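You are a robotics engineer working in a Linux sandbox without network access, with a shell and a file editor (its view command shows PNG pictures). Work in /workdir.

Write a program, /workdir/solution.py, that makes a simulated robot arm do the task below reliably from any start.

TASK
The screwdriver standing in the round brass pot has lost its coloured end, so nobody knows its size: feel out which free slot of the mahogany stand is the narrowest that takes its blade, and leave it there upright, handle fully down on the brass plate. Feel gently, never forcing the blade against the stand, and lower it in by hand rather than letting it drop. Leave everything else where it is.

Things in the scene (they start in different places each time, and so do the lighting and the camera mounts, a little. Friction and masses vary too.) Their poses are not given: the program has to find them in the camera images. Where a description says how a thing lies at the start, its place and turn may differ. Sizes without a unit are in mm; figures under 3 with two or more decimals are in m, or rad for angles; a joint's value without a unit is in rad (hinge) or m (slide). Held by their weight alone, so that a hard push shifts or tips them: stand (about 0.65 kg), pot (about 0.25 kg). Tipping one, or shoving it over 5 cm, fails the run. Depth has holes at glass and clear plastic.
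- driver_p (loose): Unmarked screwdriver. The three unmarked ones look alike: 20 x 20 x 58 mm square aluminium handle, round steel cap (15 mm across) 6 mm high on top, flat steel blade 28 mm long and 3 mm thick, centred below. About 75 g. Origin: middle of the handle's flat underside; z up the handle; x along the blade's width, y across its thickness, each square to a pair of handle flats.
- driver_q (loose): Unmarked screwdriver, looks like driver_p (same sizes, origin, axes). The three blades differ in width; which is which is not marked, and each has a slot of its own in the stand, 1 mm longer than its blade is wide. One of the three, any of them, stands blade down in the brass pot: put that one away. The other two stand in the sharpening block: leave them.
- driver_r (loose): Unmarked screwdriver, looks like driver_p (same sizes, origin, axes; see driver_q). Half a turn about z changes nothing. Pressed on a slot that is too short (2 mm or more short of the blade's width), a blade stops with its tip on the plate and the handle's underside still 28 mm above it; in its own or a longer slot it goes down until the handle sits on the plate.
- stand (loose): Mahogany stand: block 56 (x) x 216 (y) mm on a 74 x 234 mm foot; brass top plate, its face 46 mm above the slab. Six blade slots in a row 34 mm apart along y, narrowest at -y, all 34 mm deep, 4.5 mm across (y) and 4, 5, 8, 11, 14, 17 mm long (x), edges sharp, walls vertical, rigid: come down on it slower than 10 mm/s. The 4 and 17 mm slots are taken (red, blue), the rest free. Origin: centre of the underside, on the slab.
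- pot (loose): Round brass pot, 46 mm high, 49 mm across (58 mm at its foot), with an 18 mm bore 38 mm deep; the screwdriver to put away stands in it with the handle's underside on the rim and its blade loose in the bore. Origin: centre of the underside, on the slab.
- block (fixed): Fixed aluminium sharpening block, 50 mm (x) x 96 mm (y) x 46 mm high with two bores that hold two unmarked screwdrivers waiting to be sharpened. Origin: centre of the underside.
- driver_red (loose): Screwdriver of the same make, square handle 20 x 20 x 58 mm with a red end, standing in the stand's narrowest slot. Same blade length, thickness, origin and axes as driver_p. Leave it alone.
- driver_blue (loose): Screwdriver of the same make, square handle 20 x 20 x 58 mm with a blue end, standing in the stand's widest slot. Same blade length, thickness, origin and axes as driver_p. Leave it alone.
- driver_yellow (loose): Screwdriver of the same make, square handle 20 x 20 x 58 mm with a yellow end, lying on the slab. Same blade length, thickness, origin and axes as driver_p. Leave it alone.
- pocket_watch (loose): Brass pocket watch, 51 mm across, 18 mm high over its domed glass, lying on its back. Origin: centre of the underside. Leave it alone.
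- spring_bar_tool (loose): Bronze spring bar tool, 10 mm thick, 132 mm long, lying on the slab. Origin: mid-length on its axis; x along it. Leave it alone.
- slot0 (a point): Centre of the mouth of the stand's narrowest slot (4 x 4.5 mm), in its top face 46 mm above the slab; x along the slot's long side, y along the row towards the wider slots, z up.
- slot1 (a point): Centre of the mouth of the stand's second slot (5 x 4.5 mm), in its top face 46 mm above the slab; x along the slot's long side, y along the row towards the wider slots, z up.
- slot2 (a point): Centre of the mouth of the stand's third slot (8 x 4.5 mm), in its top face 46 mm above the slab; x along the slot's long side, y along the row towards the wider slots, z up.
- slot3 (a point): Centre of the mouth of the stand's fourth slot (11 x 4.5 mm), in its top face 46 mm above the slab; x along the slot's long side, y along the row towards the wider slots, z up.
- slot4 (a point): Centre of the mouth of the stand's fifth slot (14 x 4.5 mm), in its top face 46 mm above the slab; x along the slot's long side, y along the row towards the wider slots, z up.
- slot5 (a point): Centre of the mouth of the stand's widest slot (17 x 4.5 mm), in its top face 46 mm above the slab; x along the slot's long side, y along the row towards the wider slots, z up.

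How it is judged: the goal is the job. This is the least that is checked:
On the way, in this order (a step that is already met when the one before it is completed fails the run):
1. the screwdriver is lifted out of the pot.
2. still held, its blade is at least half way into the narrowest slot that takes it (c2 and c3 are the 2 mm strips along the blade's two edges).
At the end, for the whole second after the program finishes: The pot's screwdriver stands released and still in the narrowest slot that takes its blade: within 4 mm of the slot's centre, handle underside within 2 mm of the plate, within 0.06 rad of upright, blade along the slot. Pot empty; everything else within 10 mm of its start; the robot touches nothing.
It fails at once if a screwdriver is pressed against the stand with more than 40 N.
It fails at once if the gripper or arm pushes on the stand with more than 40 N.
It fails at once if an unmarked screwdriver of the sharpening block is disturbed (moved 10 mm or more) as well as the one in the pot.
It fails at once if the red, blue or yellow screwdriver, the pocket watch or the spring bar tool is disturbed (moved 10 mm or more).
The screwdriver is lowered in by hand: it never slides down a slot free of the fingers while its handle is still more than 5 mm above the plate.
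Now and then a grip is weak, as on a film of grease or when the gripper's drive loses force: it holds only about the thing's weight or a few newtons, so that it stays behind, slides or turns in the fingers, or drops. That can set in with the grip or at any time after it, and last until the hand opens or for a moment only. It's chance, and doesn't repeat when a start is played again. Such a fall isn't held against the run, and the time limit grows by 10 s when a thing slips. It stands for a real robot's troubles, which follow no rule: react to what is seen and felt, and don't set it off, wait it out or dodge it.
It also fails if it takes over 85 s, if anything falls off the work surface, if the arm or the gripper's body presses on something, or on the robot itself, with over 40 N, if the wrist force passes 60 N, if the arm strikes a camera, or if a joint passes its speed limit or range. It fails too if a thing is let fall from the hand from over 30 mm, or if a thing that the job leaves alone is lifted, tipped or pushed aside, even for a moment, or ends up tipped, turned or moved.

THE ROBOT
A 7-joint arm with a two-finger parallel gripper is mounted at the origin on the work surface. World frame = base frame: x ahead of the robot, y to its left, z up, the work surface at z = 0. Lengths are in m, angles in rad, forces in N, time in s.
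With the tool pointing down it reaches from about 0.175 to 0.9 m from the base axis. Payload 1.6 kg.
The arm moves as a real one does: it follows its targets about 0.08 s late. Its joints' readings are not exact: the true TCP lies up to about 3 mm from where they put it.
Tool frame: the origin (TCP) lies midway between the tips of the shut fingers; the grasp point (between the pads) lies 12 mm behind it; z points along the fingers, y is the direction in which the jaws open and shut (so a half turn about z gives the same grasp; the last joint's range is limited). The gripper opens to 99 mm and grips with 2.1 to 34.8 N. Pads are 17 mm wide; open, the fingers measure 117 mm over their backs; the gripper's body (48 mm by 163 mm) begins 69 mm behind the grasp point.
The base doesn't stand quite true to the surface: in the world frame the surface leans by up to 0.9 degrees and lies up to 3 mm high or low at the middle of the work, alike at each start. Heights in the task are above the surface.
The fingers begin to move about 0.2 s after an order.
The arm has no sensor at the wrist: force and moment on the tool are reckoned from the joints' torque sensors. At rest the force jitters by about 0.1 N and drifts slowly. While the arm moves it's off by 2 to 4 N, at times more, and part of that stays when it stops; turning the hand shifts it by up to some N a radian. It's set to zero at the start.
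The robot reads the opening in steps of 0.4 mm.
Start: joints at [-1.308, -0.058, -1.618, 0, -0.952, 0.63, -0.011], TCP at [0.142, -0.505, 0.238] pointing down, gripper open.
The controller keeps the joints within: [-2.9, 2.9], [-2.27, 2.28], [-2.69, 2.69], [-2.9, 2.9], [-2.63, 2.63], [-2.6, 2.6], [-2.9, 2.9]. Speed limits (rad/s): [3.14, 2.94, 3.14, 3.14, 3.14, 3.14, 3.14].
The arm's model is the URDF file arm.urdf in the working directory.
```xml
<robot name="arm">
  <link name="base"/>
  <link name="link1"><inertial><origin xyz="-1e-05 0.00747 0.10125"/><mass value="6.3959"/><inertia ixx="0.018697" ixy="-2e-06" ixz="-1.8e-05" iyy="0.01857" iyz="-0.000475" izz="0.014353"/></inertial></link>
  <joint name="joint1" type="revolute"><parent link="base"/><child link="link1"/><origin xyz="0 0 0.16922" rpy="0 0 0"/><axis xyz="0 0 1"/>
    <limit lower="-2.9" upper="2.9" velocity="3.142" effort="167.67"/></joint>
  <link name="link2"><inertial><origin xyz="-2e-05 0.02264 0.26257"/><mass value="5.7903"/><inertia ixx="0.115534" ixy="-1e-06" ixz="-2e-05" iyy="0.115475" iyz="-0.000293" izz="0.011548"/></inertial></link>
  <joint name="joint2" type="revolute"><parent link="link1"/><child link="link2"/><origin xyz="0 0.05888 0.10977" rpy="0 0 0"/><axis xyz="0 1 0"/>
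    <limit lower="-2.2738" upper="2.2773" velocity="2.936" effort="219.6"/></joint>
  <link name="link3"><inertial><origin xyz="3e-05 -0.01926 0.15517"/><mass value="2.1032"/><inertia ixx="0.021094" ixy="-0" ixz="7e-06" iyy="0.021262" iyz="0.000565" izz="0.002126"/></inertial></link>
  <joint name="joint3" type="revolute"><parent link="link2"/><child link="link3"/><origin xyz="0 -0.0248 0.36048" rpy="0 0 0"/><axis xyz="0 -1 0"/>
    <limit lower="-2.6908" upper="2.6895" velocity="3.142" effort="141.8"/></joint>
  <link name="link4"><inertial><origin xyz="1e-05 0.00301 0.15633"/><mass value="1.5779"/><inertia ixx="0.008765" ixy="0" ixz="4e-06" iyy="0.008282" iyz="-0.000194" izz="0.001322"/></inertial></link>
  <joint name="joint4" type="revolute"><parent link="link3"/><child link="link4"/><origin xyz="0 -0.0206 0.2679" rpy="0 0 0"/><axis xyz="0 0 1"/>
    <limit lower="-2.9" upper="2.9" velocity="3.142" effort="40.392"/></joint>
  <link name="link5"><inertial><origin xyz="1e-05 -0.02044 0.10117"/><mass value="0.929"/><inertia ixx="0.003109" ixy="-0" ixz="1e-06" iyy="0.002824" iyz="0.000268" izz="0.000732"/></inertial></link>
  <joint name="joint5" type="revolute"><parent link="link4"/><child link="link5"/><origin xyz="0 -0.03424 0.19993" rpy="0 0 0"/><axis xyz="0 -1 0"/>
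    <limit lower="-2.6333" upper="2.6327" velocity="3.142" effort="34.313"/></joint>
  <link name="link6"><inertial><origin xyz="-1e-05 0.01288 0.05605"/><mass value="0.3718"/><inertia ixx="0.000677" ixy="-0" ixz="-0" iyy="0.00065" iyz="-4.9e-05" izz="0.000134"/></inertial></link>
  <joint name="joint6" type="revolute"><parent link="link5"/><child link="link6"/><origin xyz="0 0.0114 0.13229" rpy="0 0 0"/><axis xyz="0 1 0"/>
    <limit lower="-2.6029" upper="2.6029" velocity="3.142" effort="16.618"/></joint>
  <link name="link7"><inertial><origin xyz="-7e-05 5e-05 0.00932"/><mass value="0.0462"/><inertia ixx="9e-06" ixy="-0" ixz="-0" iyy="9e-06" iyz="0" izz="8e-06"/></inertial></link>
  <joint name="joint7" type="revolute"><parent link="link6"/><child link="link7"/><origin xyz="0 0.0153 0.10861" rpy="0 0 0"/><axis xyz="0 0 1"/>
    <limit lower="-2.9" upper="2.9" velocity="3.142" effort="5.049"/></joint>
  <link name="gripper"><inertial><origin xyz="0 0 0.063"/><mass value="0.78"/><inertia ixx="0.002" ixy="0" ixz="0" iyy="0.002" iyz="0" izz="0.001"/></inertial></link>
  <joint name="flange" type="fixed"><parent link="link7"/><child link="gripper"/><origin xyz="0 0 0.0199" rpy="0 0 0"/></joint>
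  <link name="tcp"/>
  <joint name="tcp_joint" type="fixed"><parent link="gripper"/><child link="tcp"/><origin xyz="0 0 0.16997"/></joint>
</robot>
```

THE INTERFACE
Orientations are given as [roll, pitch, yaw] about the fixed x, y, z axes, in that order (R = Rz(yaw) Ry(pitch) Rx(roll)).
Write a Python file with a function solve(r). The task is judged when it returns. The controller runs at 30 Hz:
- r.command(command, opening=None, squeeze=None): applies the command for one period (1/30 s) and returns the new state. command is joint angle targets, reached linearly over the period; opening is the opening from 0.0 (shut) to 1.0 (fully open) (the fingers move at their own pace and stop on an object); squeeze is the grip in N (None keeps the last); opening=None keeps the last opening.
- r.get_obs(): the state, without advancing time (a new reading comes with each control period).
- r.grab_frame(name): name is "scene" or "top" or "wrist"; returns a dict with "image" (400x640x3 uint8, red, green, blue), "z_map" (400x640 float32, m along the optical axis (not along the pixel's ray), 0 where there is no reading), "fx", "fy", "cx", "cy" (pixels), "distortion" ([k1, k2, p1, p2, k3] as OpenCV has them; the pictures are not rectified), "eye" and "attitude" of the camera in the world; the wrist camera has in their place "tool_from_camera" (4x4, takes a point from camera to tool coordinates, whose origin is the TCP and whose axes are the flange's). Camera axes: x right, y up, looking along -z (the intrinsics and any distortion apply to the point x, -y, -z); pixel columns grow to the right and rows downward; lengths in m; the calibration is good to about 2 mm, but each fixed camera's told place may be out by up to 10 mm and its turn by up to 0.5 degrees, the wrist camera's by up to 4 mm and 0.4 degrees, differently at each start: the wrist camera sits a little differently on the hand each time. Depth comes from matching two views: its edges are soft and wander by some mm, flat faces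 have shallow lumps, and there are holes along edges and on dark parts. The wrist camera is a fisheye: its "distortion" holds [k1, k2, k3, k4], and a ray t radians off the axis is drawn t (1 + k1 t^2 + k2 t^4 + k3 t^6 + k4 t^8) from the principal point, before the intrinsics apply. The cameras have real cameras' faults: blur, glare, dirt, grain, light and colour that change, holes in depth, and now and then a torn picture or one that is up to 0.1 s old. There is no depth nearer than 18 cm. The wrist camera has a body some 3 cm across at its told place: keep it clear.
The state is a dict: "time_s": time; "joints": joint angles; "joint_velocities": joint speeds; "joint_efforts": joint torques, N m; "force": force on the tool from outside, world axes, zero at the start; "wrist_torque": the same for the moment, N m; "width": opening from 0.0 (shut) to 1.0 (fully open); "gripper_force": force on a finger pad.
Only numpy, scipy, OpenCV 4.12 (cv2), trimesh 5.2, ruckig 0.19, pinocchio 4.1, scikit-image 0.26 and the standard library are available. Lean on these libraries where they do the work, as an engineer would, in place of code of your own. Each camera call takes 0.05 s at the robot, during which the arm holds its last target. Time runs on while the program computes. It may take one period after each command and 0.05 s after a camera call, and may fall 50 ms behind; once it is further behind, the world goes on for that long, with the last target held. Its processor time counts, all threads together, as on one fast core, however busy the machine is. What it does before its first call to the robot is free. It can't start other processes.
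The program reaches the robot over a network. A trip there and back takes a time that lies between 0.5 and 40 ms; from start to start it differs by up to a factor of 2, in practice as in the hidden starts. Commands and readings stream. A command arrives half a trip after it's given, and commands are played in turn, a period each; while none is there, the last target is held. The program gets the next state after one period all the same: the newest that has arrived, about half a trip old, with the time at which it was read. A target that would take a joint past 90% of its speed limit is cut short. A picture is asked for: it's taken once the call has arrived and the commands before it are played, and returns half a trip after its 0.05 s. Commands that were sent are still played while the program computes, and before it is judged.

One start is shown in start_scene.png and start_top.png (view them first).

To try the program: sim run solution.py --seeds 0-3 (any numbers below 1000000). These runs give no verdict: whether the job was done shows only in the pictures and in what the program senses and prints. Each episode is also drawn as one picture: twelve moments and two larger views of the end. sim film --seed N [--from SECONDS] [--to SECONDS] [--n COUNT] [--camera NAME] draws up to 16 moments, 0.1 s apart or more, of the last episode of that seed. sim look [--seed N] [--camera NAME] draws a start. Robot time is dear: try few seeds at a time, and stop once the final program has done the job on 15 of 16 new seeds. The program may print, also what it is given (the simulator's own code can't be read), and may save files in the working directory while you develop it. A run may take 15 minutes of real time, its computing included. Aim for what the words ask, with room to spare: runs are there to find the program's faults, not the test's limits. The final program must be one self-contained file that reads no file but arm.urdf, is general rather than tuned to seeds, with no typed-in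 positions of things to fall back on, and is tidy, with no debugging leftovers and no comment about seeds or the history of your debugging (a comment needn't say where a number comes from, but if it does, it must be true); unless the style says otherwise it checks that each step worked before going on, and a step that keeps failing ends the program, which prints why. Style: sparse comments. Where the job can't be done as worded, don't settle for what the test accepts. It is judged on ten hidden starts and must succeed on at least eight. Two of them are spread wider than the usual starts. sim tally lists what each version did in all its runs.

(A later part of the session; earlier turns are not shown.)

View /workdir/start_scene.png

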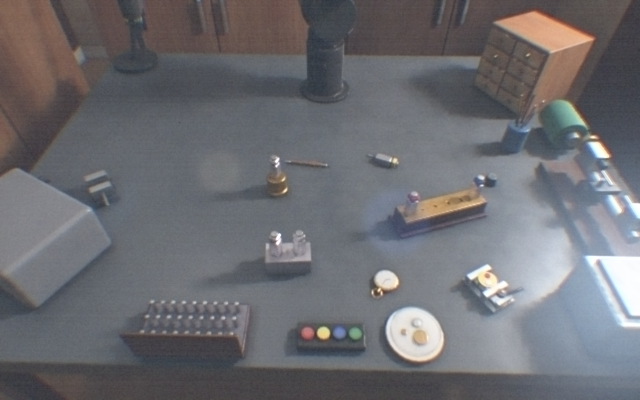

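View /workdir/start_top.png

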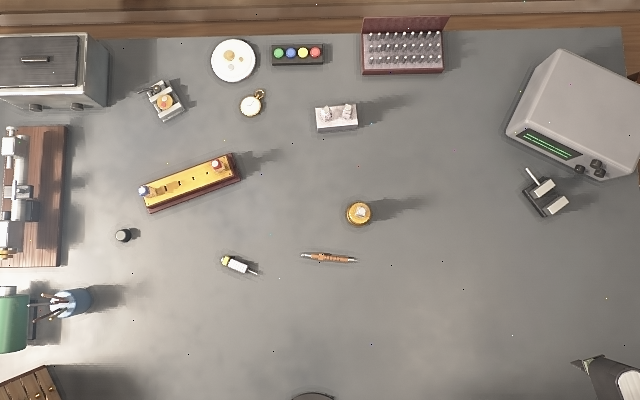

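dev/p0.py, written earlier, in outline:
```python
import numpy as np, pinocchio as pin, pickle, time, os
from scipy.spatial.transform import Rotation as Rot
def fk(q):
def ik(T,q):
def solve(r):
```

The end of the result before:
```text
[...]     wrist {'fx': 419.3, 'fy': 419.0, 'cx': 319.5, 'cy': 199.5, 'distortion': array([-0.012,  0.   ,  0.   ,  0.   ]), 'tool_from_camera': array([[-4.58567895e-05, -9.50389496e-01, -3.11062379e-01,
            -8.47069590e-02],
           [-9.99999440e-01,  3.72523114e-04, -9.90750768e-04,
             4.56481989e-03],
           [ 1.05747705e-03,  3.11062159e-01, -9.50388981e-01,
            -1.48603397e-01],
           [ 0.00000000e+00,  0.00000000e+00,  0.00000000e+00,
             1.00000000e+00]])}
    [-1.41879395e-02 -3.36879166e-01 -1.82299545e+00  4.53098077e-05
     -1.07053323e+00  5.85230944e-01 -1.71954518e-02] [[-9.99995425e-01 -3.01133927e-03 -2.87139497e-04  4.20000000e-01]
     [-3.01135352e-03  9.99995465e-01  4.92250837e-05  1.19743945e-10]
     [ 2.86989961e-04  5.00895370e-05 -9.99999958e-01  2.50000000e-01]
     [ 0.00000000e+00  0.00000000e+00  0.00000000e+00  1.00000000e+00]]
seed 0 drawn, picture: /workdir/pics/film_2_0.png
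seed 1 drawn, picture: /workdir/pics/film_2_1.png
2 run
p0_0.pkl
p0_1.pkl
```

```bash
cd /workdir; cat > dev/v0.py <<'E'
import pickle,numpy as np,cv2,sys
sys.path.insert(0,'dev')
from p0 import fk
import matplotlib; matplotlib.use('Agg'); import matplotlib.pyplot as plt
E
python -c "import matplotlib; print(matplotlib.__version__)"
python - <<'E'
import pickle,numpy as np,cv2
rows=[]
for k in (0,1):
    d=pickle.load(open(f'data/p0_{k}.pkl','rb'))
    for n in('w1','top'):
        f=d[n];z=f['z_map'];lo,hi=np.percentile(z[z>0],[2,98])
        c=cv2.applyColorMap((np.clip((z-lo)/(hi-lo),0,1)*255).astype('u1'),cv2.COLORMAP_TURBO);c[z==0]=0
        rows.append(np.hstack([f['image'][...,::-1],c]))
cv2.imwrite('m.png',np.vstack(rows))
import sys;sys.path.insert(0,'dev')
from p0 import fk
np.set_printoptions(precision=2,suppress=True,linewidth=200)
for q,o in d['log'][::4]:
    print(round(o['time_s'],2),fk(q)[:3,3]*1e3,(fk(np.array(o['joints']))[:3,3]-fk(q)[:3,3])*1e3,o['force'],o['wrist_torque'])
E
```

View /workdir/m.png

View /workdir/pics/film_2_0.png

```text
0.22 [ 141.96 -505.35  238.47] [ 0.    0.02 -0.01] [-0.02 -0.02 -0.  ] [-0.   -0.01 -0.  ]
0.35 [ 142.7  -504.01  238.5 ] [-0.73 -1.34  0.11] [-0.24 -0.31  0.08] [-0.07  0.04  0.02]
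0.48 [ 145.94 -498.12  238.64] [-2.55 -4.96  0.23] [-0.43 -0.81 -1.32] [-0.1  -0.    0.02]
0.62 [ 152.93 -485.41  238.93] [-4.92 -8.84 -0.51] [-0.53 -0.92 -1.56] [-0.13 -0.01  0.03]
0.75 [ 164.33 -464.7   239.4 ] [ -7.49 -13.44  -0.63] [-0.93  0.77 -1.61] [ 0.2   0.02 -0.07]
0.88 [ 180.23 -435.8   240.06] [-10.15 -18.26  -0.49] [-2.34 -0.92  0.1 ] [-0.11  0.37  0.02]
1.02 [ 200.31 -399.3   240.89] [-12.75 -22.81  -0.47] [-1.72  0.19 -0.95] [ 0.07  0.28 -0.04]
1.15 [ 223.89 -356.45  241.87] [-14.88 -26.46  -0.36] [-2.56 -0.44 -1.47] [-0.04  0.38 -0.03]
1.28 [ 250.   -308.99  242.95] [-16.44 -29.06  -0.11] [-5.   -0.2   0.89] [-0.04  0.85 -0.09]
1.42 [ 277.5  -259.    244.09] [-17.22 -30.43   0.23] [-5.3   1.34 -1.89] [ 0.28  0.82 -0.18]
1.55 [ 305.17 -208.72  245.24] [-17.19 -30.37   0.58] [-6.18 -0.28 -1.24] [-0.04  1.01 -0.17]
1.68 [ 331.74 -160.42  246.34] [-16.33 -28.86   0.83] [-7.34 -0.43 -0.99] [-0.05  1.22 -0.24]
1.82 [ 356.05 -116.24  247.35] [-15.45 -25.66   0.34] [-5.99 -1.79 -1.38] [-0.3   0.97 -0.16]
1.95 [377.08 -78.01 248.22] [-13.45 -21.7    0.24] [-6.37 -0.2  -1.76] [ 0.02  1.12 -0.27]
2.08 [394.07 -47.13 248.93] [-10.97 -17.01   0.03] [-8.9  -2.41 -1.78] [-0.35  1.49 -0.33]
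2.22 [406.6  -24.35 249.44] [ -8.26 -11.95  -0.2 ] [-10.48  -2.27  -1.76] [-0.31  1.74 -0.42]
2.35 [414.66  -9.71 249.78] [-5.56 -7.03 -0.31] [-8.23 -3.77 -2.7 ] [-0.56  1.38 -0.32]
2.48 [418.74  -2.29 249.95] [-2.89 -3.14 -0.18] [-8.68 -3.67 -2.24] [-0.53  1.45 -0.35]
2.62 [419.95  -0.09 250.  ] [-0.95 -0.81 -0.03] [-7.66 -3.66 -1.31] [-0.57  1.3  -0.31]
2.75 [420.   0. 250.] [-0.35 -0.24  0.07] [-8.   -4.08 -1.58] [-0.63  1.34 -0.31]
2.88 [420.   0. 250.] [-0.28 -0.26  0.14] [-7.87 -4.18 -1.63] [-0.62  1.31 -0.3 ]
3.02 [420.   0. 250.] [-0.12 -0.25  0.22] [-7.72 -4.08 -1.6 ] [-0.6   1.28 -0.31]
3.33 [420.     0.   249.88] [-0.04 -0.08  0.07] [-7.4  -4.08 -1.57] [-0.62  1.23 -0.29]
3.47 [420.     0.   249.24] [ 0.05 -0.05  0.73] [-7.77 -3.97 -1.44] [-0.62  1.29 -0.3 ]
3.6 [420.    0.  247.9] [0.25 0.01 1.51] [-7.99 -3.96 -1.68] [-0.6   1.33 -0.31]
3.73 [420.     0.   246.03] [0.09 0.01 1.45] [-7.87 -3.75 -2.28] [-0.53  1.3  -0.31]
3.87 [420.     0.   243.97] [-0.01  0.02  1.31] [-8.42 -4.38 -1.63] [-0.67  1.42 -0.33]
4.0 [420.    0.  242.1] [-0.05 -0.    1.06] [-9.12 -3.46 -1.11] [-0.54  1.52 -0.36]
4.13 [420.     0.   240.76] [-0.05  0.    0.68] [-8.57 -3.49 -1.03] [-0.52  1.45 -0.35]
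4.27 [420.     0.   240.12] [-0.04 -0.    0.29] [-8.15 -3.08 -1.16] [-0.47  1.37 -0.33]
4.4 [420.   0. 240.] [ 0.   -0.01  0.04] [-8.59 -3.09 -1.68] [-0.44  1.43 -0.35]
4.53 [420.   0. 240.] [ 0.01 -0.01  0.03] [-8.51 -3.09 -1.68] [-0.45  1.42 -0.35]
4.67 [420.   0. 240.] [0.03 0.   0.05] [-8.5  -3.18 -1.68] [-0.45  1.43 -0.34]
4.8 [420.   0. 240.] [0.03 0.   0.03] [-8.46 -3.09 -1.64] [-0.45  1.42 -0.35]
4.93 [420.     0.   240.12] [ 0.02 -0.   -0.1 ] [-8.49 -3.08 -1.63] [-0.46  1.43 -0.35]
5.07 [420.     0.   240.76] [-0.   -0.02 -0.75] [-8.53 -3.15 -1.62] [-0.46  1.42 -0.35]
5.2 [420.    0.  242.1] [ 0.07  0.   -1.55] [-9.04 -3.55 -1.45] [-0.54  1.51 -0.36]
5.33 [420.     0.   243.97] [ 0.17 -0.01 -1.64] [-8.81 -3.15 -2.13] [-0.43  1.46 -0.37]
5.47 [420.     0.   246.03] [ 0.16 -0.01 -1.44] [-8.89 -3.5  -1.29] [-0.53  1.49 -0.35]
5.6 [420.    0.  247.9] [ 0.1  -0.02 -1.11] [-8.98 -3.6  -1.57] [-0.52  1.5  -0.36]
5.73 [420.     0.   249.24] [ 0.12 -0.02 -0.69] [-8.34 -4.36 -1.37] [-0.66  1.4  -0.33]
5.87 [420.     0.   249.88] [ 0.05 -0.01 -0.3 ] [-8.39 -3.49 -1.68] [-0.51  1.4  -0.33]
6.0 [420.   0. 250.] [ 0.03 -0.   -0.03] [-8.26 -3.76 -1.8 ] [-0.55  1.39 -0.33]
6.13 [420.   0. 250.] [-0.02 -0.01 -0.04] [-8.42 -3.68 -1.99] [-0.53  1.4  -0.35]
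6.27 [420.   0. 250.] [-0.01 -0.   -0.03] [-8.36 -3.74 -2.  ] [-0.53  1.4  -0.34]
6.4 [420.   0. 250.] [-0.01  0.   -0.02] [-8.38 -3.7  -1.98] [-0.53  1.39 -0.33]
6.53 [420.03   0.   250.  ] [-0.07  0.01 -0.05] [-8.36 -3.68 -1.92] [-0.53  1.4  -0.33]
6.67 [420.23   0.   250.  ] [-0.22  0.01  0.03] [-8.36 -3.53 -1.97] [-0.51  1.4  -0.33]
6.8 [420.63   0.   250.  ] [-0.43 -0.    0.28] [-8.77 -3.31 -2.05] [-0.46  1.46 -0.35]
6.93 [421.19   0.   250.  ] [-0.73 -0.03  0.17] [-8.77 -3.04 -1.88] [-0.43  1.46 -0.36]
7.07 [421.81   0.   250.  ] [-0.61 -0.02  0.  ] [-9.26 -3.25 -2.16] [-0.44  1.55 -0.38]
7.2 [422.37   0.   250.  ] [-0.44 -0.01 -0.04] [-9.06 -2.59 -1.86] [-0.36  1.51 -0.38]
7.33 [422.77   0.   250.  ] [-0.27 -0.02 -0.02] [-8.91 -3.12 -2.2 ] [-0.43  1.48 -0.37]
7.47 [422.97   0.   250.  ] [-0.12  0.01 -0.02] [-8.57 -3.44 -2.28] [-0.47  1.42 -0.35]
7.6 [423.  -0. 250.] [-0.03  0.   -0.03] [-8.37 -3.15 -2.16] [-0.43  1.39 -0.34]
7.73 [423.  -0. 250.] [-0.01  0.02 -0.02] [-8.3  -3.03 -2.19] [-0.42  1.39 -0.34]
7.87 [423.  -0. 250.] [-0.    0.01 -0.02] [-8.29 -3.06 -2.21] [-0.41  1.38 -0.34]
8.0 [423.  -0. 250.] [-0.01  0.02 -0.  ] [-8.27 -3.01 -2.19] [-0.42  1.38 -0.34]
8.13 [422.97   0.   250.  ] [ 0.03  0.01 -0.01] [-8.2  -3.05 -2.29] [-0.42  1.37 -0.33]
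8.27 [422.77   0.   250.  ] [ 0.22  0.02 -0.01] [-8.31 -3.   -2.17] [-0.42  1.38 -0.34]
8.4 [422.37   0.   250.  ] [0.63 0.02 0.08] [-8.47 -3.   -2.2 ] [-0.4   1.41 -0.35]
8.53 [421.81   0.   250.  ] [0.96 0.01 0.31] [-7.98 -2.83 -2.13] [-0.39  1.33 -0.32]
8.67 [421.19   0.   250.  ] [0.55 0.04 0.19] [-8.61 -3.2  -2.14] [-0.43  1.43 -0.36]
8.8 [420.63   0.   250.  ] [0.4  0.05 0.12] [-8.11 -3.12 -2.03] [-0.43  1.36 -0.34]
8.93 [420.23   0.   250.  ] [0.25 0.05 0.07] [-8.42 -3.05 -1.87] [-0.44  1.39 -0.34]
9.07 [420.03   0.   250.  ] [0.11 0.06 0.05] [-8.78 -3.63 -1.8 ] [-0.53  1.47 -0.35]
9.2 [420.   0. 250.] [0.03 0.04 0.02] [-8.72 -3.55 -1.7 ] [-0.53  1.46 -0.35]
9.33 [420.   0. 250.] [0.01 0.06 0.01] [-8.73 -3.5  -1.64] [-0.52  1.46 -0.35]
9.47 [420.   0. 250.] [0.   0.05 0.01] [-8.72 -3.58 -1.67] [-0.52  1.46 -0.36]
9.6 [420.   0. 250.] [0.01 0.05 0.01] [-8.73 -3.56 -1.65] [-0.53  1.47 -0.36]
9.73 [420.     0.03 250.  ] [0.02 0.01 0.01] [-8.75 -3.56 -1.69] [-0.53  1.47 -0.35]
9.87 [420.     0.23 250.  ] [ 0.   -0.18  0.  ] [-8.76 -3.62 -1.71] [-0.54  1.46 -0.35]
10.0 [420.     0.63 250.  ] [-0.01 -0.47 -0.02] [-8.87 -3.95 -1.59] [-0.59  1.5  -0.36]
10.13 [420.     1.19 250.  ] [-0.01 -0.52 -0.02] [-8.44 -3.28 -1.31] [-0.49  1.42 -0.34]
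10.27 [420.     1.81 250.  ] [-0.01 -0.45 -0.02] [-8.51 -3.92 -1.48] [-0.61  1.42 -0.34]
10.4 [420.     2.37 250.  ] [-0.02 -0.32 -0.03] [-8.52 -3.69 -1.12] [-0.58  1.43 -0.34]
10.53 [420.     2.77 250.  ] [-0.01 -0.22 -0.01] [-8.65 -3.51 -1.3 ] [-0.53  1.46 -0.34]
10.67 [420.     2.97 250.  ] [-0.03 -0.09 -0.03] [-8.33 -3.62 -0.95] [-0.58  1.41 -0.33]
10.8 [420.   3. 250.] [-0.04 -0.   -0.01] [-8.52 -3.53 -0.88] [-0.56  1.44 -0.34]
10.93 [420.   3. 250.] [-0.01 -0.01 -0.02] [-8.5  -3.56 -0.83] [-0.56  1.44 -0.35]
11.07 [420.   3. 250.] [-0.02 -0.01 -0.04] [-8.52 -3.48 -0.82] [-0.56  1.43 -0.35]
11.2 [420.   3. 250.] [-0.02  0.   -0.01] [-8.51 -3.54 -0.84] [-0.57  1.44 -0.34]
11.33 [420.     2.97 250.  ] [-0.02  0.03 -0.02] [-8.59 -3.55 -0.87] [-0.56  1.45 -0.34]
11.47 [420.     2.77 250.  ] [-0.02  0.23 -0.02] [-8.64 -3.53 -0.9 ] [-0.56  1.45 -0.34]
11.6 [420.     2.37 250.  ] [-0.03  0.62 -0.02] [-8.62 -3.47 -0.81] [-0.55  1.45 -0.35]
11.73 [420.     1.81 250.  ] [-0.01  0.76 -0.01] [-8.15 -3.64 -0.84] [-0.58  1.39 -0.32]
11.87 [420.     1.19 250.  ] [-0.02  0.61 -0.02] [-8.21 -3.48 -1.41] [-0.51  1.36 -0.33]
12.0 [420.     0.63 250.  ] [-0.01  0.4  -0.02] [-7.51 -3.57 -1.43] [-0.54  1.26 -0.3 ]
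12.13 [420.     0.23 250.  ] [-0.    0.23 -0.02] [-7.59 -3.55 -1.41] [-0.54  1.26 -0.3 ]
12.27 [420.     0.03 250.  ] [-0.02  0.08 -0.03] [-7.9  -3.39 -1.56] [-0.48  1.31 -0.32]
12.4 [420.   0. 250.] [-0.02  0.01 -0.02] [-8.   -3.17 -1.3 ] [-0.47  1.34 -0.32]
12.53 [420.   0. 250.] [-0.01  0.01 -0.01] [-7.89 -3.13 -1.35] [-0.47  1.32 -0.32]
12.67 [420.   0. 250.] [-0.01 -0.01 -0.01] [-7.95 -3.19 -1.35] [-0.47  1.32 -0.32]
12.8 [420.   0. 250.] [ 0.   -0.   -0.02] [-7.87 -3.08 -1.32] [-0.47  1.32 -0.32]
Traceback (most recent call last):
  File "<string>", line 1, in <module>
    import matplotlib; print(matplotlib.__version__)
    ^^^^^^^^^^^^^^^^^
ModuleNotFoundError: No module named 'matplotlib'
```

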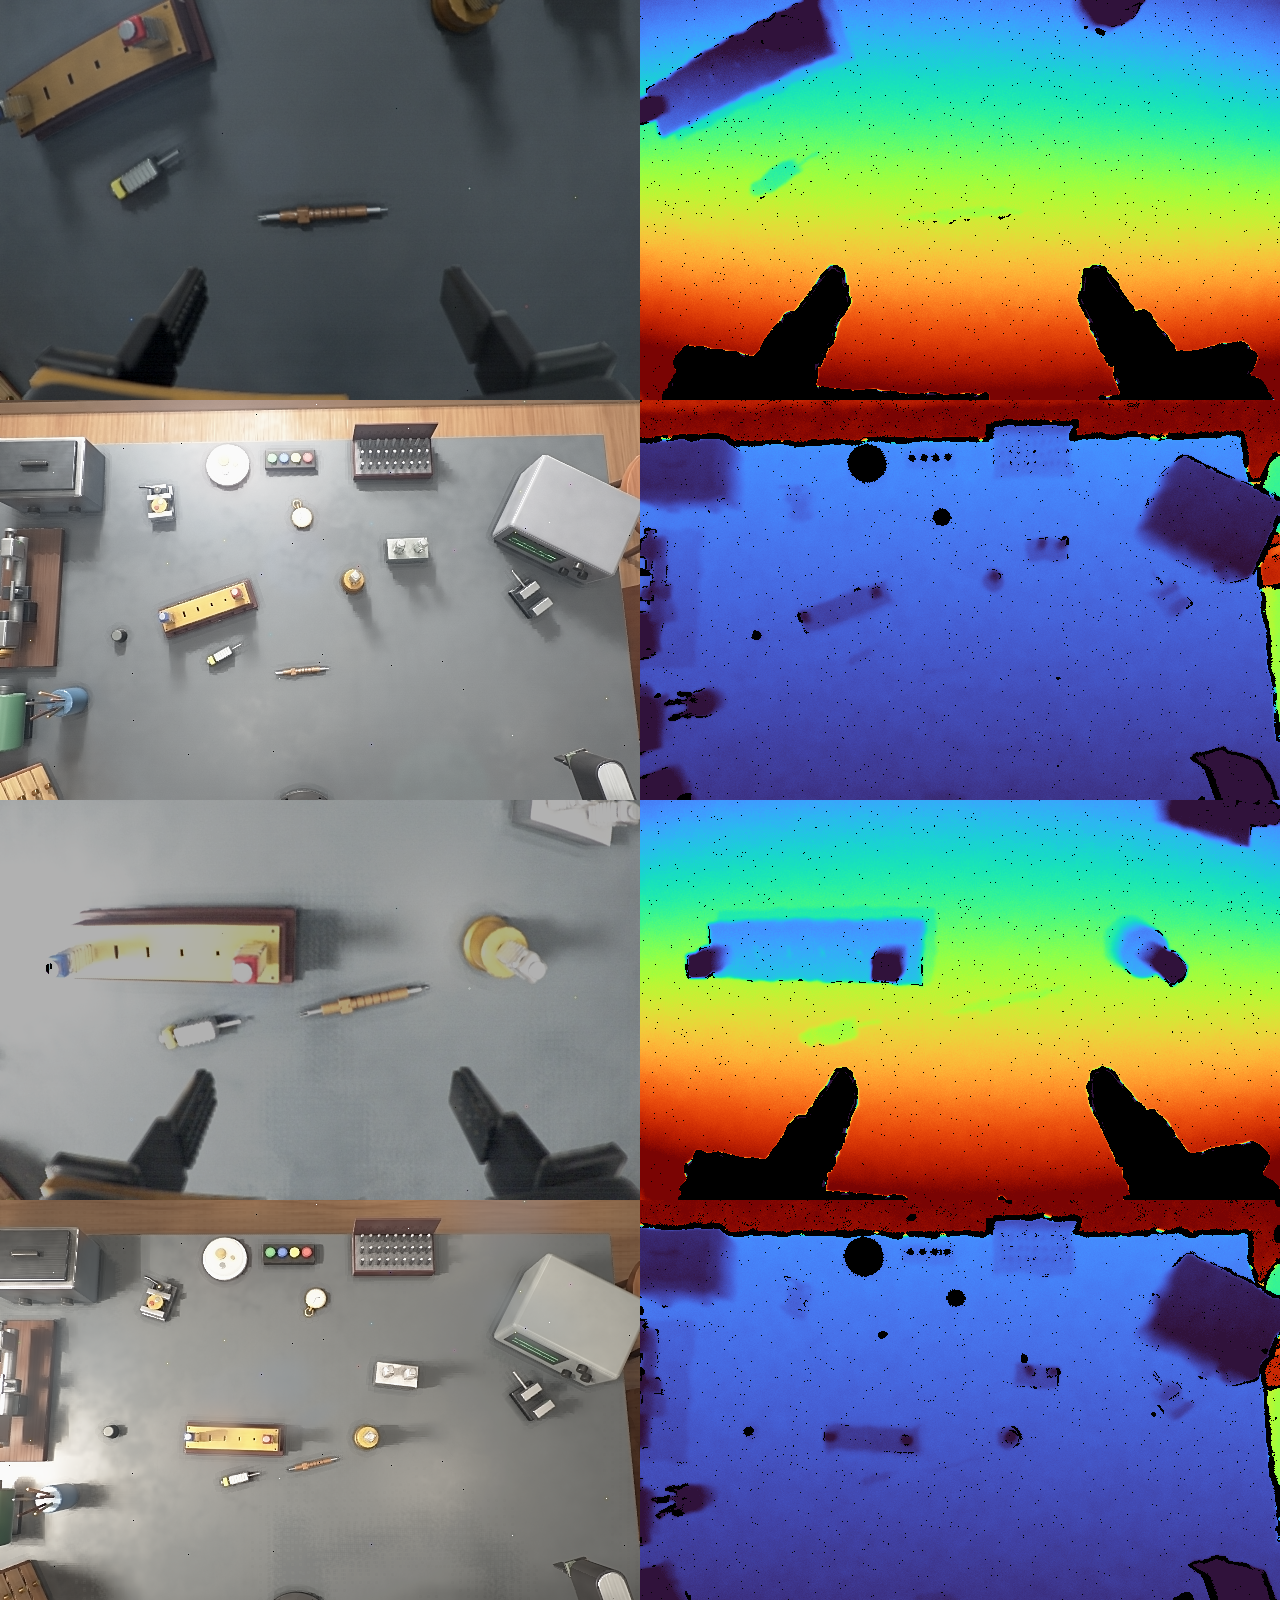

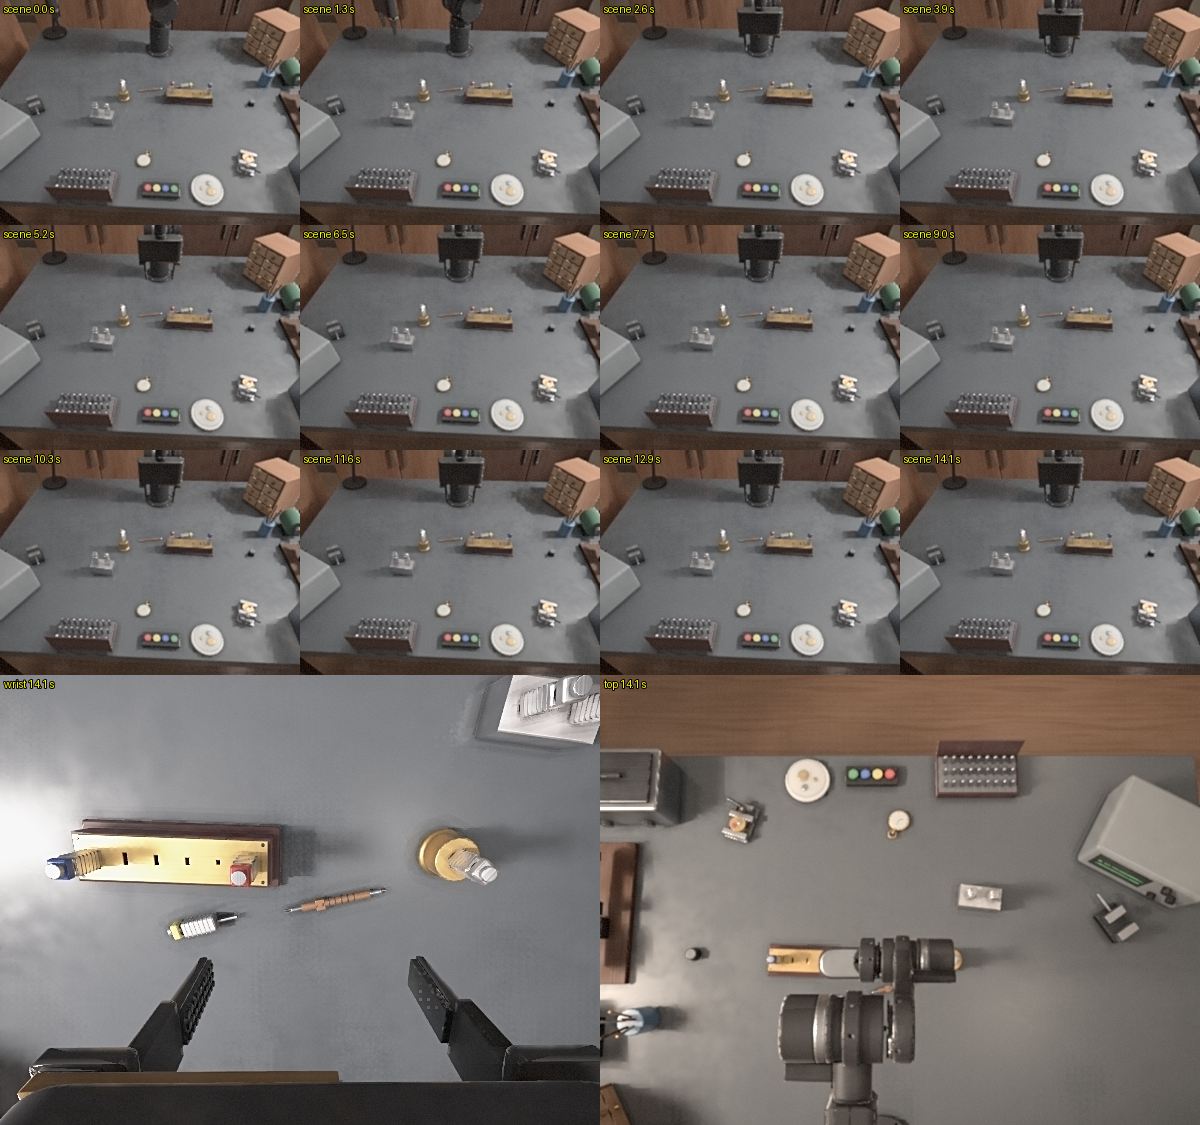

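```bash
cd /workdir; cat > dev/p1.py <<'E'
import pickle,zlib
def solve(r):
    out={n:[r.grab_frame(n) for i in range(k)] for n,k in(('top',3),('scene',1))}
    tag='%08x'%zlib.crc32(out['top'][0]['image'].tobytes());print(tag)
    pickle.dump(out,open(f'data/p1_{tag}.pkl','wb'))
E
sim run dev/p1.py --seeds 2-11 | grep -v -e peaks -e printed -e drawn
cat > dev/v1.py <<'E'
import pickle,glob,numpy as np,cv2
from scipy.spatial.transform import Rotation as Rot
rows=[]
for fn in sorted(glob.glob('data/p1_*'))[:6]:
    f=pickle.load(open(fn,'rb'))['top'][0]
    v,u=np.mgrid[:400,:640];z=f['z_map']
    P=np.dstack([(u-f['cx'])/f['fx']*z,-(v-f['cy'])/f['fy']*z,-z])@Rot.from_euler('xyz',f['attitude']).as_matrix().T+f['eye']
    m=(z>0)&(abs(P[...,2])<.03)&(P[...,0]>.2)&(P[...,0]<.85)&(abs(P[...,1])<.45)
    A=np.dstack([P[...,:2],np.ones_like(z)])
    for t in(.01,.005,.004):
        c=np.linalg.lstsq(A[m],P[m][:,2],rcond=None)[0];h=P[...,2]-A@c;m&=abs(h)<t
    print(np.degrees(c[:2]),c@[.55,0,1],h[m].std())
    im=cv2.applyColorMap((np.clip((h+.01)/.13,0,1)*255).astype('u1'),cv2.COLORMAP_TURBO);im[z==0]=0
    rows.append(cv2.resize(np.hstack([f['image'][70:270,100:560,::-1],im[70:270,100:560]]),None,fx=1.5,fy=1.5))
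cv2.imwrite('m.png',np.vstack(rows))
E
python dev/v1.py
```

View /workdir/m.png

```text
seed 2: ran (1.53 s)
    fa87821a
seed 3: ran (1.55 s)
    4c188c85
seed 4: ran (1.54 s)
    6eaa68eb
seed 5: ran (1.56 s)
    bbcb50ea
seed 6: ran (1.53 s)
    e94b5b3b
seed 7: ran (1.54 s)
    ea76b933
seed 8: ran (1.56 s)
    a2f709e8
seed 9: ran (1.54 s)
    ad718cd5
seed 10: ran (1.53 s)
    901fc0c6
seed 11: ran (1.54 s)
    a9f91bb7
10 run
[ 0.03015665 -0.86856973] 0.0004219360291486386 0.0020646254819435225
[ 0.01968714 -0.51986717] -0.005060571218625311 0.002055309241554196
[ 0.03476534 -0.22330482] -0.00642061150005048 0.002054450266031757
[ 0.13843053 -0.58957031] 0.0013698426478050403 0.0020420112981005068
[-0.1694898  -0.64560876] -0.006829895130148767 0.002076102837311214
[ 0.1950203  -0.62615043] -0.0002815029609180718 0.002064432389896853
```

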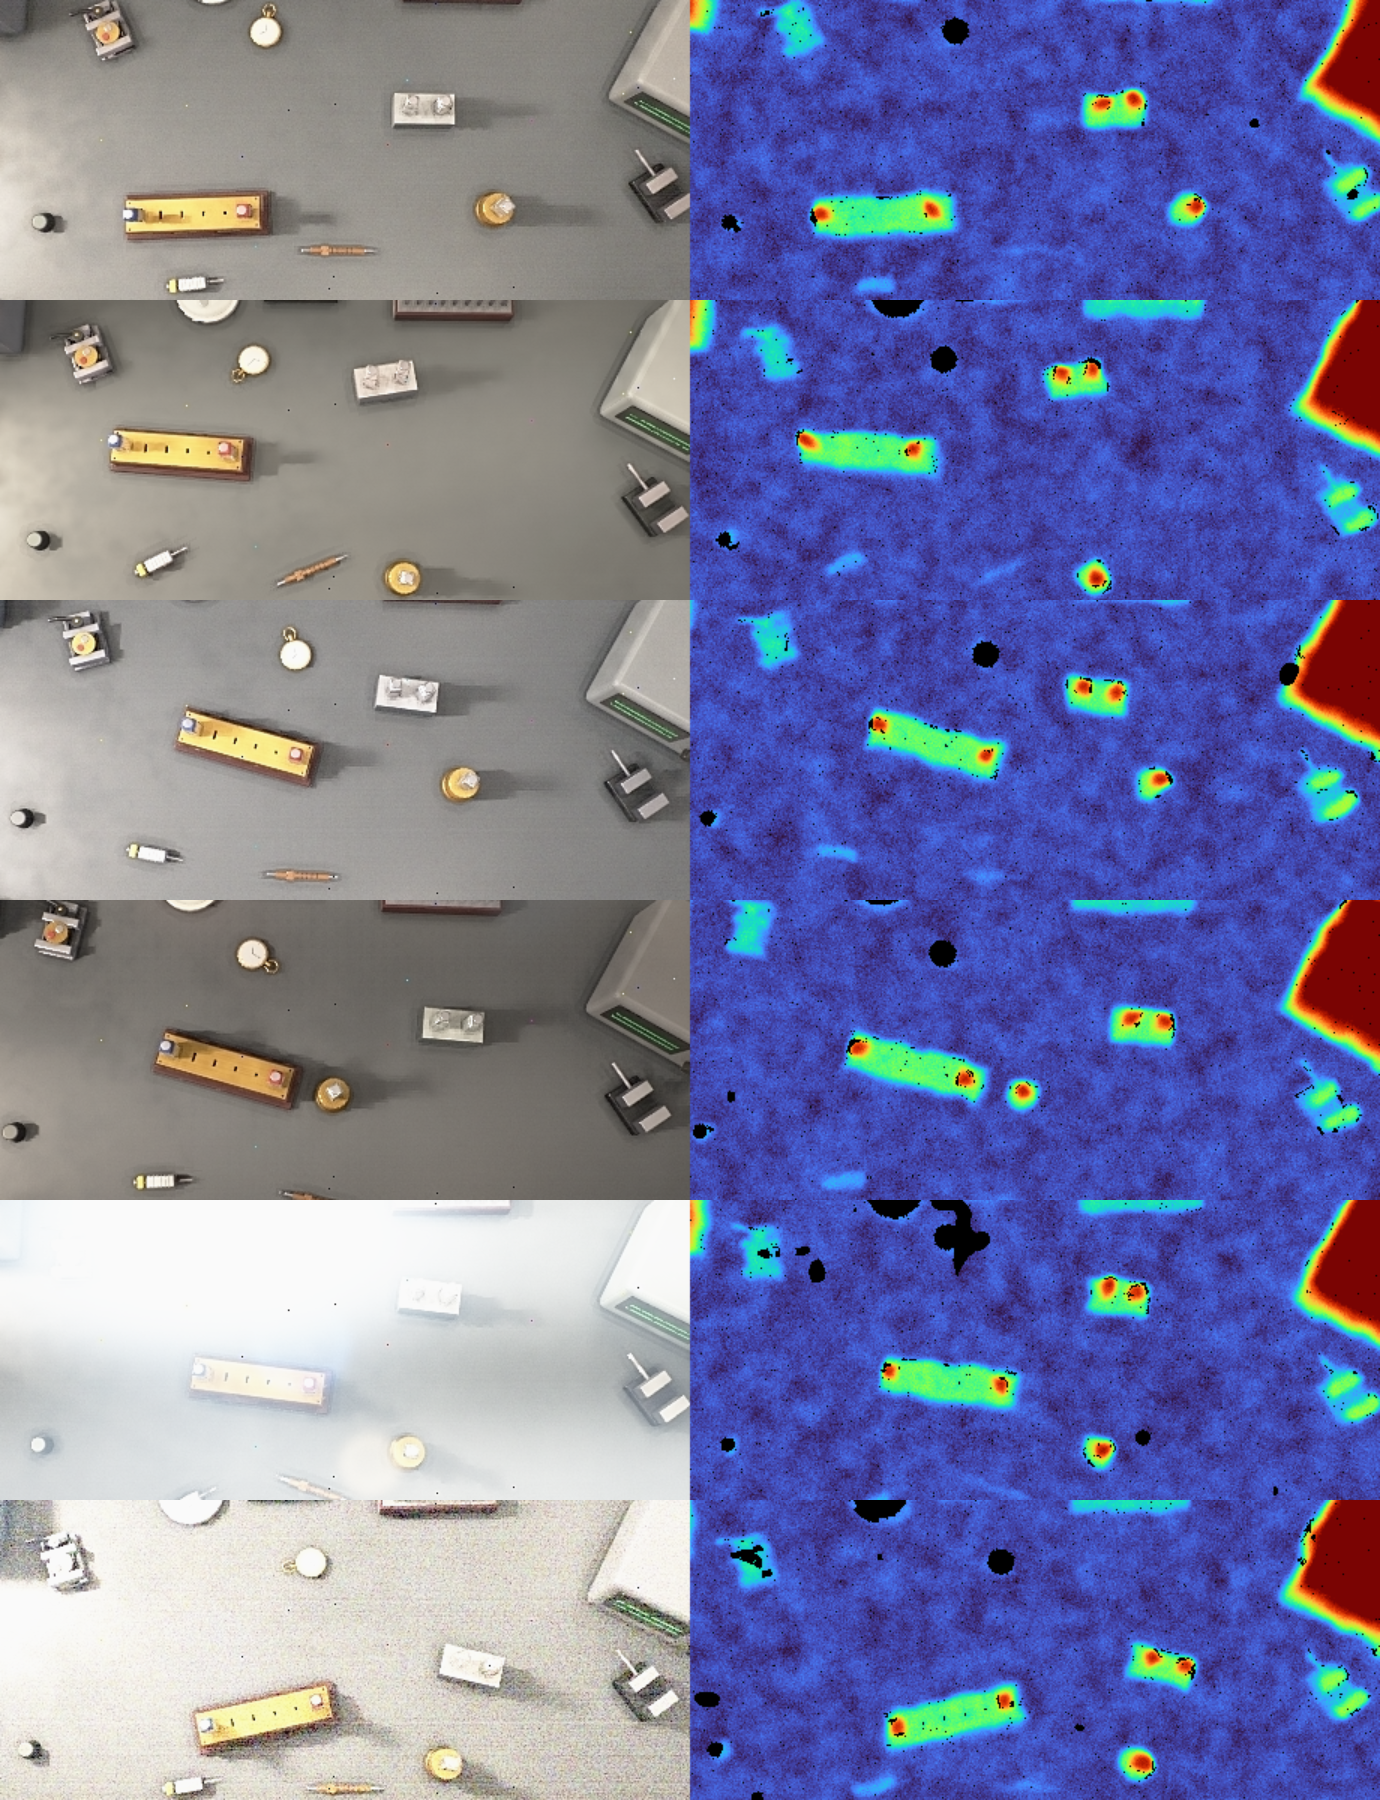

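```bash
cd /workdir; cat > dev/base.py <<'E'
import cv2
import numpy as np
import pinocchio as pin
from scipy import ndimage, optimize
from scipy.spatial.transform import Rotation
cv2.setNumThreads(1)
MM=1e-3; DT=1/30
MODEL=pin.buildModelFromUrdf('arm.urdf');DATA=MODEL.createData();TCP=MODEL.getFrameId('tcp')
def rot(axis,a): return Rotation.from_euler(axis,a).as_matrix()
def pose(R=np.eye(3),p=(0,0,0)):
    T=np.eye(4);T[:3,:3]=R;T[:3,3]=p;return T
def apply(T,p): return np.asarray(p)@T[:3,:3].T+T[:3,3]
inv=np.linalg.inv
def fk(q):
    pin.framesForwardKinematics(MODEL,DATA,np.asarray(q));return DATA.oMf[TCP].homogeneous.copy()
def ik(T,q):
    q=q.copy()
    for i in range(30):
        C=fk(q);e=np.r_[T[:3,3]-C[:3,3],pin.log3(T[:3,:3]@C[:3,:3].T)]
        if np.abs(e).max()<1e-6:break
        J=pin.computeFrameJacobian(MODEL,DATA,q,TCP,pin.LOCAL_WORLD_ALIGNED)
        q+=J.T@np.linalg.solve(J@J.T+1e-6*np.eye(6),e)
    return q
def rays(f):
    v,u=np.mgrid[:400,:640];x=(u-f['cx'])/f['fx'];y=(v-f['cy'])/f['fy']
    if 'tool_from_camera' in f:
        r=np.hypot(x,y);t=r.copy()
        for _ in range(3): t=r/np.polyval(np.r_[f['distortion'][::-1],1],t*t)
        s=np.tan(t)/np.maximum(r,1e-9);x,y=x*s,y*s
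    return np.dstack([x,-y,-np.ones_like(x)])
def plane(P,tols=(.03,.01,.005,.004)):
    c=np.array([0,0,np.median(P[:,2])]);A=np.c_[P[:,:2],np.ones(len(P))]
    for t in tols:
        m=abs(P[:,2]-A@c)<t;c=np.linalg.lstsq(A[m],P[m,2],rcond=None)[0]
    return c
CELL=.003;X0,Y0=.15,-.6
def survey(f):
    z=f['z_map'];P=(rays(f)*z[...,None])[z>0]@rot('xyz',f['attitude']).T+f['eye']
    P=P[(P[:,0]>X0)&(P[:,0]<.95)&(abs(P[:,1])<.6)]
    c=plane(P[::20]);h=P[:,2]-P[:,:2]@c[:2]-c[2]
    ij=((P[:,:2]-[X0,Y0])/CELL).astype(int);H=np.full((267,400),-1,'f4');np.maximum.at(H,tuple(ij.T),h)
    H=H[tuple(ndimage.distance_transform_edt(H<-.5,return_distances=False,return_indices=True))].clip(-.05,.15)
    def match(t,H=H):
        s=cv2.matchTemplate(H,t[0].astype('f4'),cv2.TM_SQDIFF,mask=t[1].astype('f4'))/t[1].sum()
        i=np.unravel_index(np.argmin(s),s.shape)
        return np.sqrt(abs(s[i])),(np.array(i)+np.array(t[0].shape)/2)*CELL+[X0,Y0]
    g=np.mgrid[-45:46,-45:46]*CELL;best=[]
    for a in np.arange(-np.pi/2,np.pi/2,.1):
        x,y=np.cos(a)*g[0]+np.sin(a)*g[1],-np.sin(a)*g[0]+np.cos(a)*g[1]
        t=.046*((abs(x)<.028)&(abs(y)<.108))+.055*(np.hypot(x,abs(y)-.085)<.011)
        best.append((*match((t,(abs(x)<.045)&(abs(y)<.122))),a))
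    st=min(best,key=lambda b:b[0])
    r=np.hypot(*np.mgrid[-14:15,-14:15]*CELL)
    pt=match((.046*(r<.025)+.055*(r<.011),r<.04))
    return c,st,pt,H
E
cat > dev/v2.py <<'E'
import sys,glob,pickle,time;sys.path.insert(0,'dev')
from base import *
np.set_printoptions(precision=4,suppress=True,linewidth=200)
for fn in sorted(glob.glob('data/p1_*')):
    f=pickle.load(open(fn,'rb'))['top'][0];t=time.time();c,st,pt,H=survey(f);print(fn,np.degrees(c[:2]),st,pt,time.time()-t)
E
python dev/v2.py
cat > dev/e2.py <<'E'
import pickle,zlib
def solve(r):
    q=np.array(r.get_obs()['joints']);out={'log':[],'fr':[]}
    f=r.grab_frame('top');out['top']=f;tag='%08x'%zlib.crc32(f['image'].tobytes());print(tag)
    c,st,pt,H=survey(f);print(st,pt)
    def hold(n,**k):
        for i in range(n): out['log'].append((q.copy(),r.command(q,**k)))
    def go(T1,dur,rest=8,**k):
        nonlocal q
        A=fk(q);w=pin.log3(T1[:3,:3]@A[:3,:3].T);n=int(dur*30)
        for i in range(1,n+1):
            s=i/n;s=s**3*(10-15*s+6*s*s)
            q=ik(pose(pin.exp3(w*s)@A[:3,:3],A[:3,3]+s*(T1[:3,3]-A[:3,3])),q);hold(1,**k)
        hold(rest)
    def snap(name,n=1):
        for i in range(n):
            f=r.grab_frame('wrist');f['T']=fk(r.get_obs()['joints']);f['name']=name;f['obs']=r.get_obs();out['fr'].append(f)
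        return f
    def cloud(f):
        z=f['z_map'];return apply(f['T']@f['tool_from_camera'],(RAYS*z[...,None])[z>0])
    DOWN=np.diag([-1.,1,-1])
    def tool(p,yaw,tilt=0):
        return pose(rot('z',yaw)@rot('y',tilt)@DOWN,p)
    px,py=pt[1]
    go(tool([px-.07,py,.165],0),2.5,opening=.55);f=snap('pot',2);RAYS=rays(f)
    P=cloud(f);c2=plane(P[::30]);print('plane',np.degrees(c2[:2]));z0=c2@[px,py,1]
    Q=P[(np.hypot(P[:,0]-px,P[:,1]-py)<.035)&(P[:,2]-z0>.095)];m=Q[:,:2].mean(0);d=(Q[:,:2]-m)@[1,1j]
    yaw=np.angle(-(d**4).sum())/4;print('handle',m,yaw,z0,np.percentile(Q[:,2]-z0,[50,90]))
    for a in(-1.5,0,1.5):
        go(tool([*m,.165],a),1.3);snap('turn')
    tl=np.radians(20)
    G=tool([*m,z0+.046+.038],yaw,tl)@pose(p=[0,0,.012]);up=lambda T,h:pose(p=[0,0,h])@T
    go(up(G,.06),1.5);snap('pre');go(G,1);snap('at')
    hold(30,opening=0,squeeze=30);snap('closed');print(r.get_obs())
    go(up(G,.04),1);snap('lift',2);go(up(G,.075),.6);snap('lift2')
    a=st[2];sc=st[1];ey=np.array([-np.sin(a),np.cos(a)])
    def over(y,h,yaw): return tool([*(sc+y*ey),z0+.046+.028+.038+h],yaw,tl)@pose(p=[0,0,.012])
    go(over(-.051,.075,a+np.pi/2),2);snap('high');print(q)
    go(over(-.051,.02,a+np.pi/2),1);snap('s1_20')
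    go(over(-.051,.007,a+np.pi/2),.7);snap('s1_7',2)
    T=pose(p=[.015,0,0])@fk(q);go(T,.5);snap('side',2);f0=r.get_obs()['force'][2]
    for i in range(150):
        T=up(T,-.004*DT);q=ik(T,q);hold(1)
        if out['log'][-1][1]['force'][2]-f0>4:break
    out['hit']=len(out['log']);hold(15);snap('touch',2);go(up(T,.003),.6);snap('off')
    go(over(.017,.007,a+np.pi/2),1);snap('s3_7')
    go(over(.017,.08,a+np.pi/2),.8);go(up(G,.08),2);go(up(G,.0),1.5);hold(20,opening=.45);go(up(G,.07),.8)
    pickle.dump(out,open(f'data/e2_{tag}.pkl','wb'))
E
cat dev/base.py dev/e2.py > dev/run.py; sim run dev/run.py --seeds 2-4
```

```text
data/p1_4c188c85.pkl [ 0.0252 -0.8704] (np.float64(0.014133361897033962), array([0.4695, 0.1875]), np.float64(0.029203673205104863)) (np.float64(0.015073555338953343), array([ 0.4875, -0.3015])) 0.22275495529174805
data/p1_6eaa68eb.pkl [-0.0326 -0.5571] (np.float64(0.01319753021946716), array([0.5925, 0.2145]), np.float64(-0.07079632679489523)) (np.float64(0.013357379700950847), array([ 0.3915, -0.1515])) 0.22396254539489746
data/p1_901fc0c6.pkl [ 0.014  -0.2061] (np.float64(0.012556484913705257), array([0.5805, 0.0825]), np.float64(-0.2707963267948954)) (np.float64(0.01615513859408013), array([ 0.5265, -0.2745])) 0.22206854820251465
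data/p1_a2f709e8.pkl [ 0.1366 -0.5967] (np.float64(0.013415318554400068), array([0.5625, 0.1005]), np.float64(-0.2707963267948954)) (np.float64(0.011857953537854392), array([ 0.5235, -0.0675])) 0.22768545150756836
data/p1_a9f91bb7.pkl [-0.1698 -0.6321] (np.float64(0.013510238317970007), array([0.5385, 0.0855]), np.float64(-0.17079632679489531)) (np.float64(0.013073735384431726), array([ 0.4245, -0.1575])) 0.24001789093017578
data/p1_ad718cd5.pkl [ 0.2026 -0.6322] (np.float64(0.012592997675608843), array([0.5025, 0.0645]), np.float64(0.22920367320510504)) (np.float64(0.017101416959577655), array([ 0.4215, -0.2235])) 0.2288217544555664
data/p1_bbcb50ea.pkl [ 0.0779 -0.5773] (np.float64(0.012990419591473058), array([0.5475, 0.2085]), np.float64(-0.07079632679489523)) (np.float64(0.015440767877200643), array([ 0.4695, -0.2415])) 0.22265052795410156
data/p1_e94b5b3b.pkl [ 0.207  -0.9326] (np.float64(0.014010050556160919), array([0.6015, 0.2085]), np.float64(0.12920367320510495)) (np.float64(0.014735644621629965), array([ 0.5835, -0.3195])) 0.23376893997192383
data/p1_ea76b933.pkl [ 0.4517 -0.5967] (np.float64(0.014780939542913131), array([0.5145, 0.0915]), np.float64(-0.17079632679489531)) (np.float64(0.01860846262922529), array([ 0.6105, -0.3225])) 0.2240145206451416
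data/p1_fa87821a.pkl [ 0.34   -0.4824] (np.float64(0.013029421039313656), array([ 0.4785, -0.0255]), np.float64(-0.2707963267948954)) (np.float64(0.015662451073629624), array([ 0.5925, -0.1965])) 0.21993470191955566
seed 2: ran (34.21 s, 0.22 s of it while the program computed)
  peaks (forces smoothed over 0.04 s; joint_speed as a share of its limit): {'wrist_N': 2.23, 'joint_speed': 0.69}
  printed:
    fa87821a
    (np.float64(0.013029421039313656), array([ 0.4785, -0.0255]), np.float64(-0.2707963267948954)) (np.float64(0.015662451073629624), array([ 0.5925, -0.1965]))
    plane [ 0.49517559 -0.91235492]
    handle [ 0.58045514 -0.20170536] 0.0017025507114866072 -0.0023352776213238415 [0.11008489 0.11373567]
    {'time_s': 12.2417, 'joints': array([-0.28391045,  0.56259182, -1.26171858, -0.09677216, -0.82701618,
            0.8256629 , -0.27715346]), 'joint_velocities': array([-1.57389258e-05, -1.57760160e-03,  4.19249872e-04, -4.66275351e-05,
            6.09810071e-04,  1.09986528e-03,  8.70053537e-04]), 'joint_efforts': array([-1.69992800e+00, -4.07517138e+01,  1.93346722e+01, -5.12899388e-01,
            7.13000178e-01,  4.92303223e-01, -3.07929963e-02]), 'force': array([ 1.14484185,  0.41604287, -0.84077254]), 'wrist_torque': array([-0.08014115, -0.1254459 , -0.084431  ]), 'gripper_force': 29.99778002500534, 'width': 0.20015133171912836}
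    [ 0.09849068 -0.08060821 -1.80749689 -0.324733   -0.97550418  0.57115736
     -1.17196438]
seed 3: ran (36.25 s, 0.15 s of it while the program computed)
  peaks (forces smoothed over 0.04 s; joint_speed as a share of its limit): {'wrist_N': 1.99, 'joint_speed': 0.72}
  printed:
    4c188c85
    (np.float64(0.014133361897033962), array([0.4695, 0.1875]), np.float64(0.029203673205104863)) (np.float64(0.015073555338953343), array([ 0.4875, -0.3015]))
    plane [ 0.31526096 -0.62639854]
    handle [ 0.48980923 -0.29350869] 0.7585925343509047 -9.003357018983263e-05 [0.11057888 0.11388572]
    {'time_s': 12.225, 'joints': array([-0.34415558,  0.3028209 , -1.60639722, -0.31486244, -0.81862281,
            0.58445723, -1.02297352]), 'joint_velocities': array([ 0.00070886, -0.00029315, -0.00069252,  0.0018435 , -0.00079776,
            0.00074025,  0.00085954]), 'joint_efforts': array([ 5.90096553e-02, -3.26772816e+01,  2.05481811e+01, -1.30325305e+00,
            1.46897762e+00, -1.07613052e-01,  1.45174641e-04]), 'force': array([-2.69364199, -1.48648054, -1.73520251]), 'wrist_torque': array([ 0.13619361, -0.0936716 , -0.01801083]), 'gripper_force': 29.940454065799713, 'width': 0.20015133171912836}
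    [ 5.14358367e-01 -4.03214254e-04 -1.72690953e+00 -3.07391243e-01
     -9.46484676e-01  6.36152734e-01 -1.06329561e+00]
seed 4: ran (34.59 s, 0.22 s of it while the program computed)
  peaks (forces smoothed over 0.04 s; joint_speed as a share of its limit): {'wrist_N': 4.14, 'joint_speed': 0.71}
  printed:
    6eaa68eb
    (np.float64(0.01319753021946716), array([0.5925, 0.2145]), np.float64(-0.07079632679489523)) (np.float64(0.013357379700950847), array([ 0.3915, -0.1515]))
    plane [ 0.35292537 -0.66428059]
    handle [ 0.40126598 -0.15525959] -0.13841866072427855 -0.006876581854682966 [0.11089608 0.1143662 ]
    {'time_s': 12.275, 'joints': array([-0.32503937,  0.14171735, -1.78447087, -0.06341029, -0.93704542,
            0.62150263, -0.17474869]), 'joint_velocities': array([ 4.67974936e-04, -1.99962949e-04,  2.34626326e-04,  8.51515077e-05,
            3.17793733e-04,  2.19967974e-04, -9.45968071e-04]), 'joint_efforts': array([ -2.25523232, -24.23937572,  15.51809207,  -1.39265366,
            -1.51336315,   1.77522245,  -0.11232214]), 'force': array([ 5.21283764,  0.61379116, -0.14046627]), 'wrist_torque': array([ 0.04716449, -1.01205326, -0.17865357]), 'gripper_force': 29.93640571832657, 'width': 0.20015133171912836}
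    [ 0.44883698  0.32073147 -1.39567338 -0.30157359 -0.843156    0.75933831
     -1.03379704]
seed 2 drawn, picture: /workdir/pics/film_15_2.png
seed 3 drawn, picture: /workdir/pics/film_15_3.png
seed 4 drawn, picture: /workdir/pics/film_15_4.png
3 run
```

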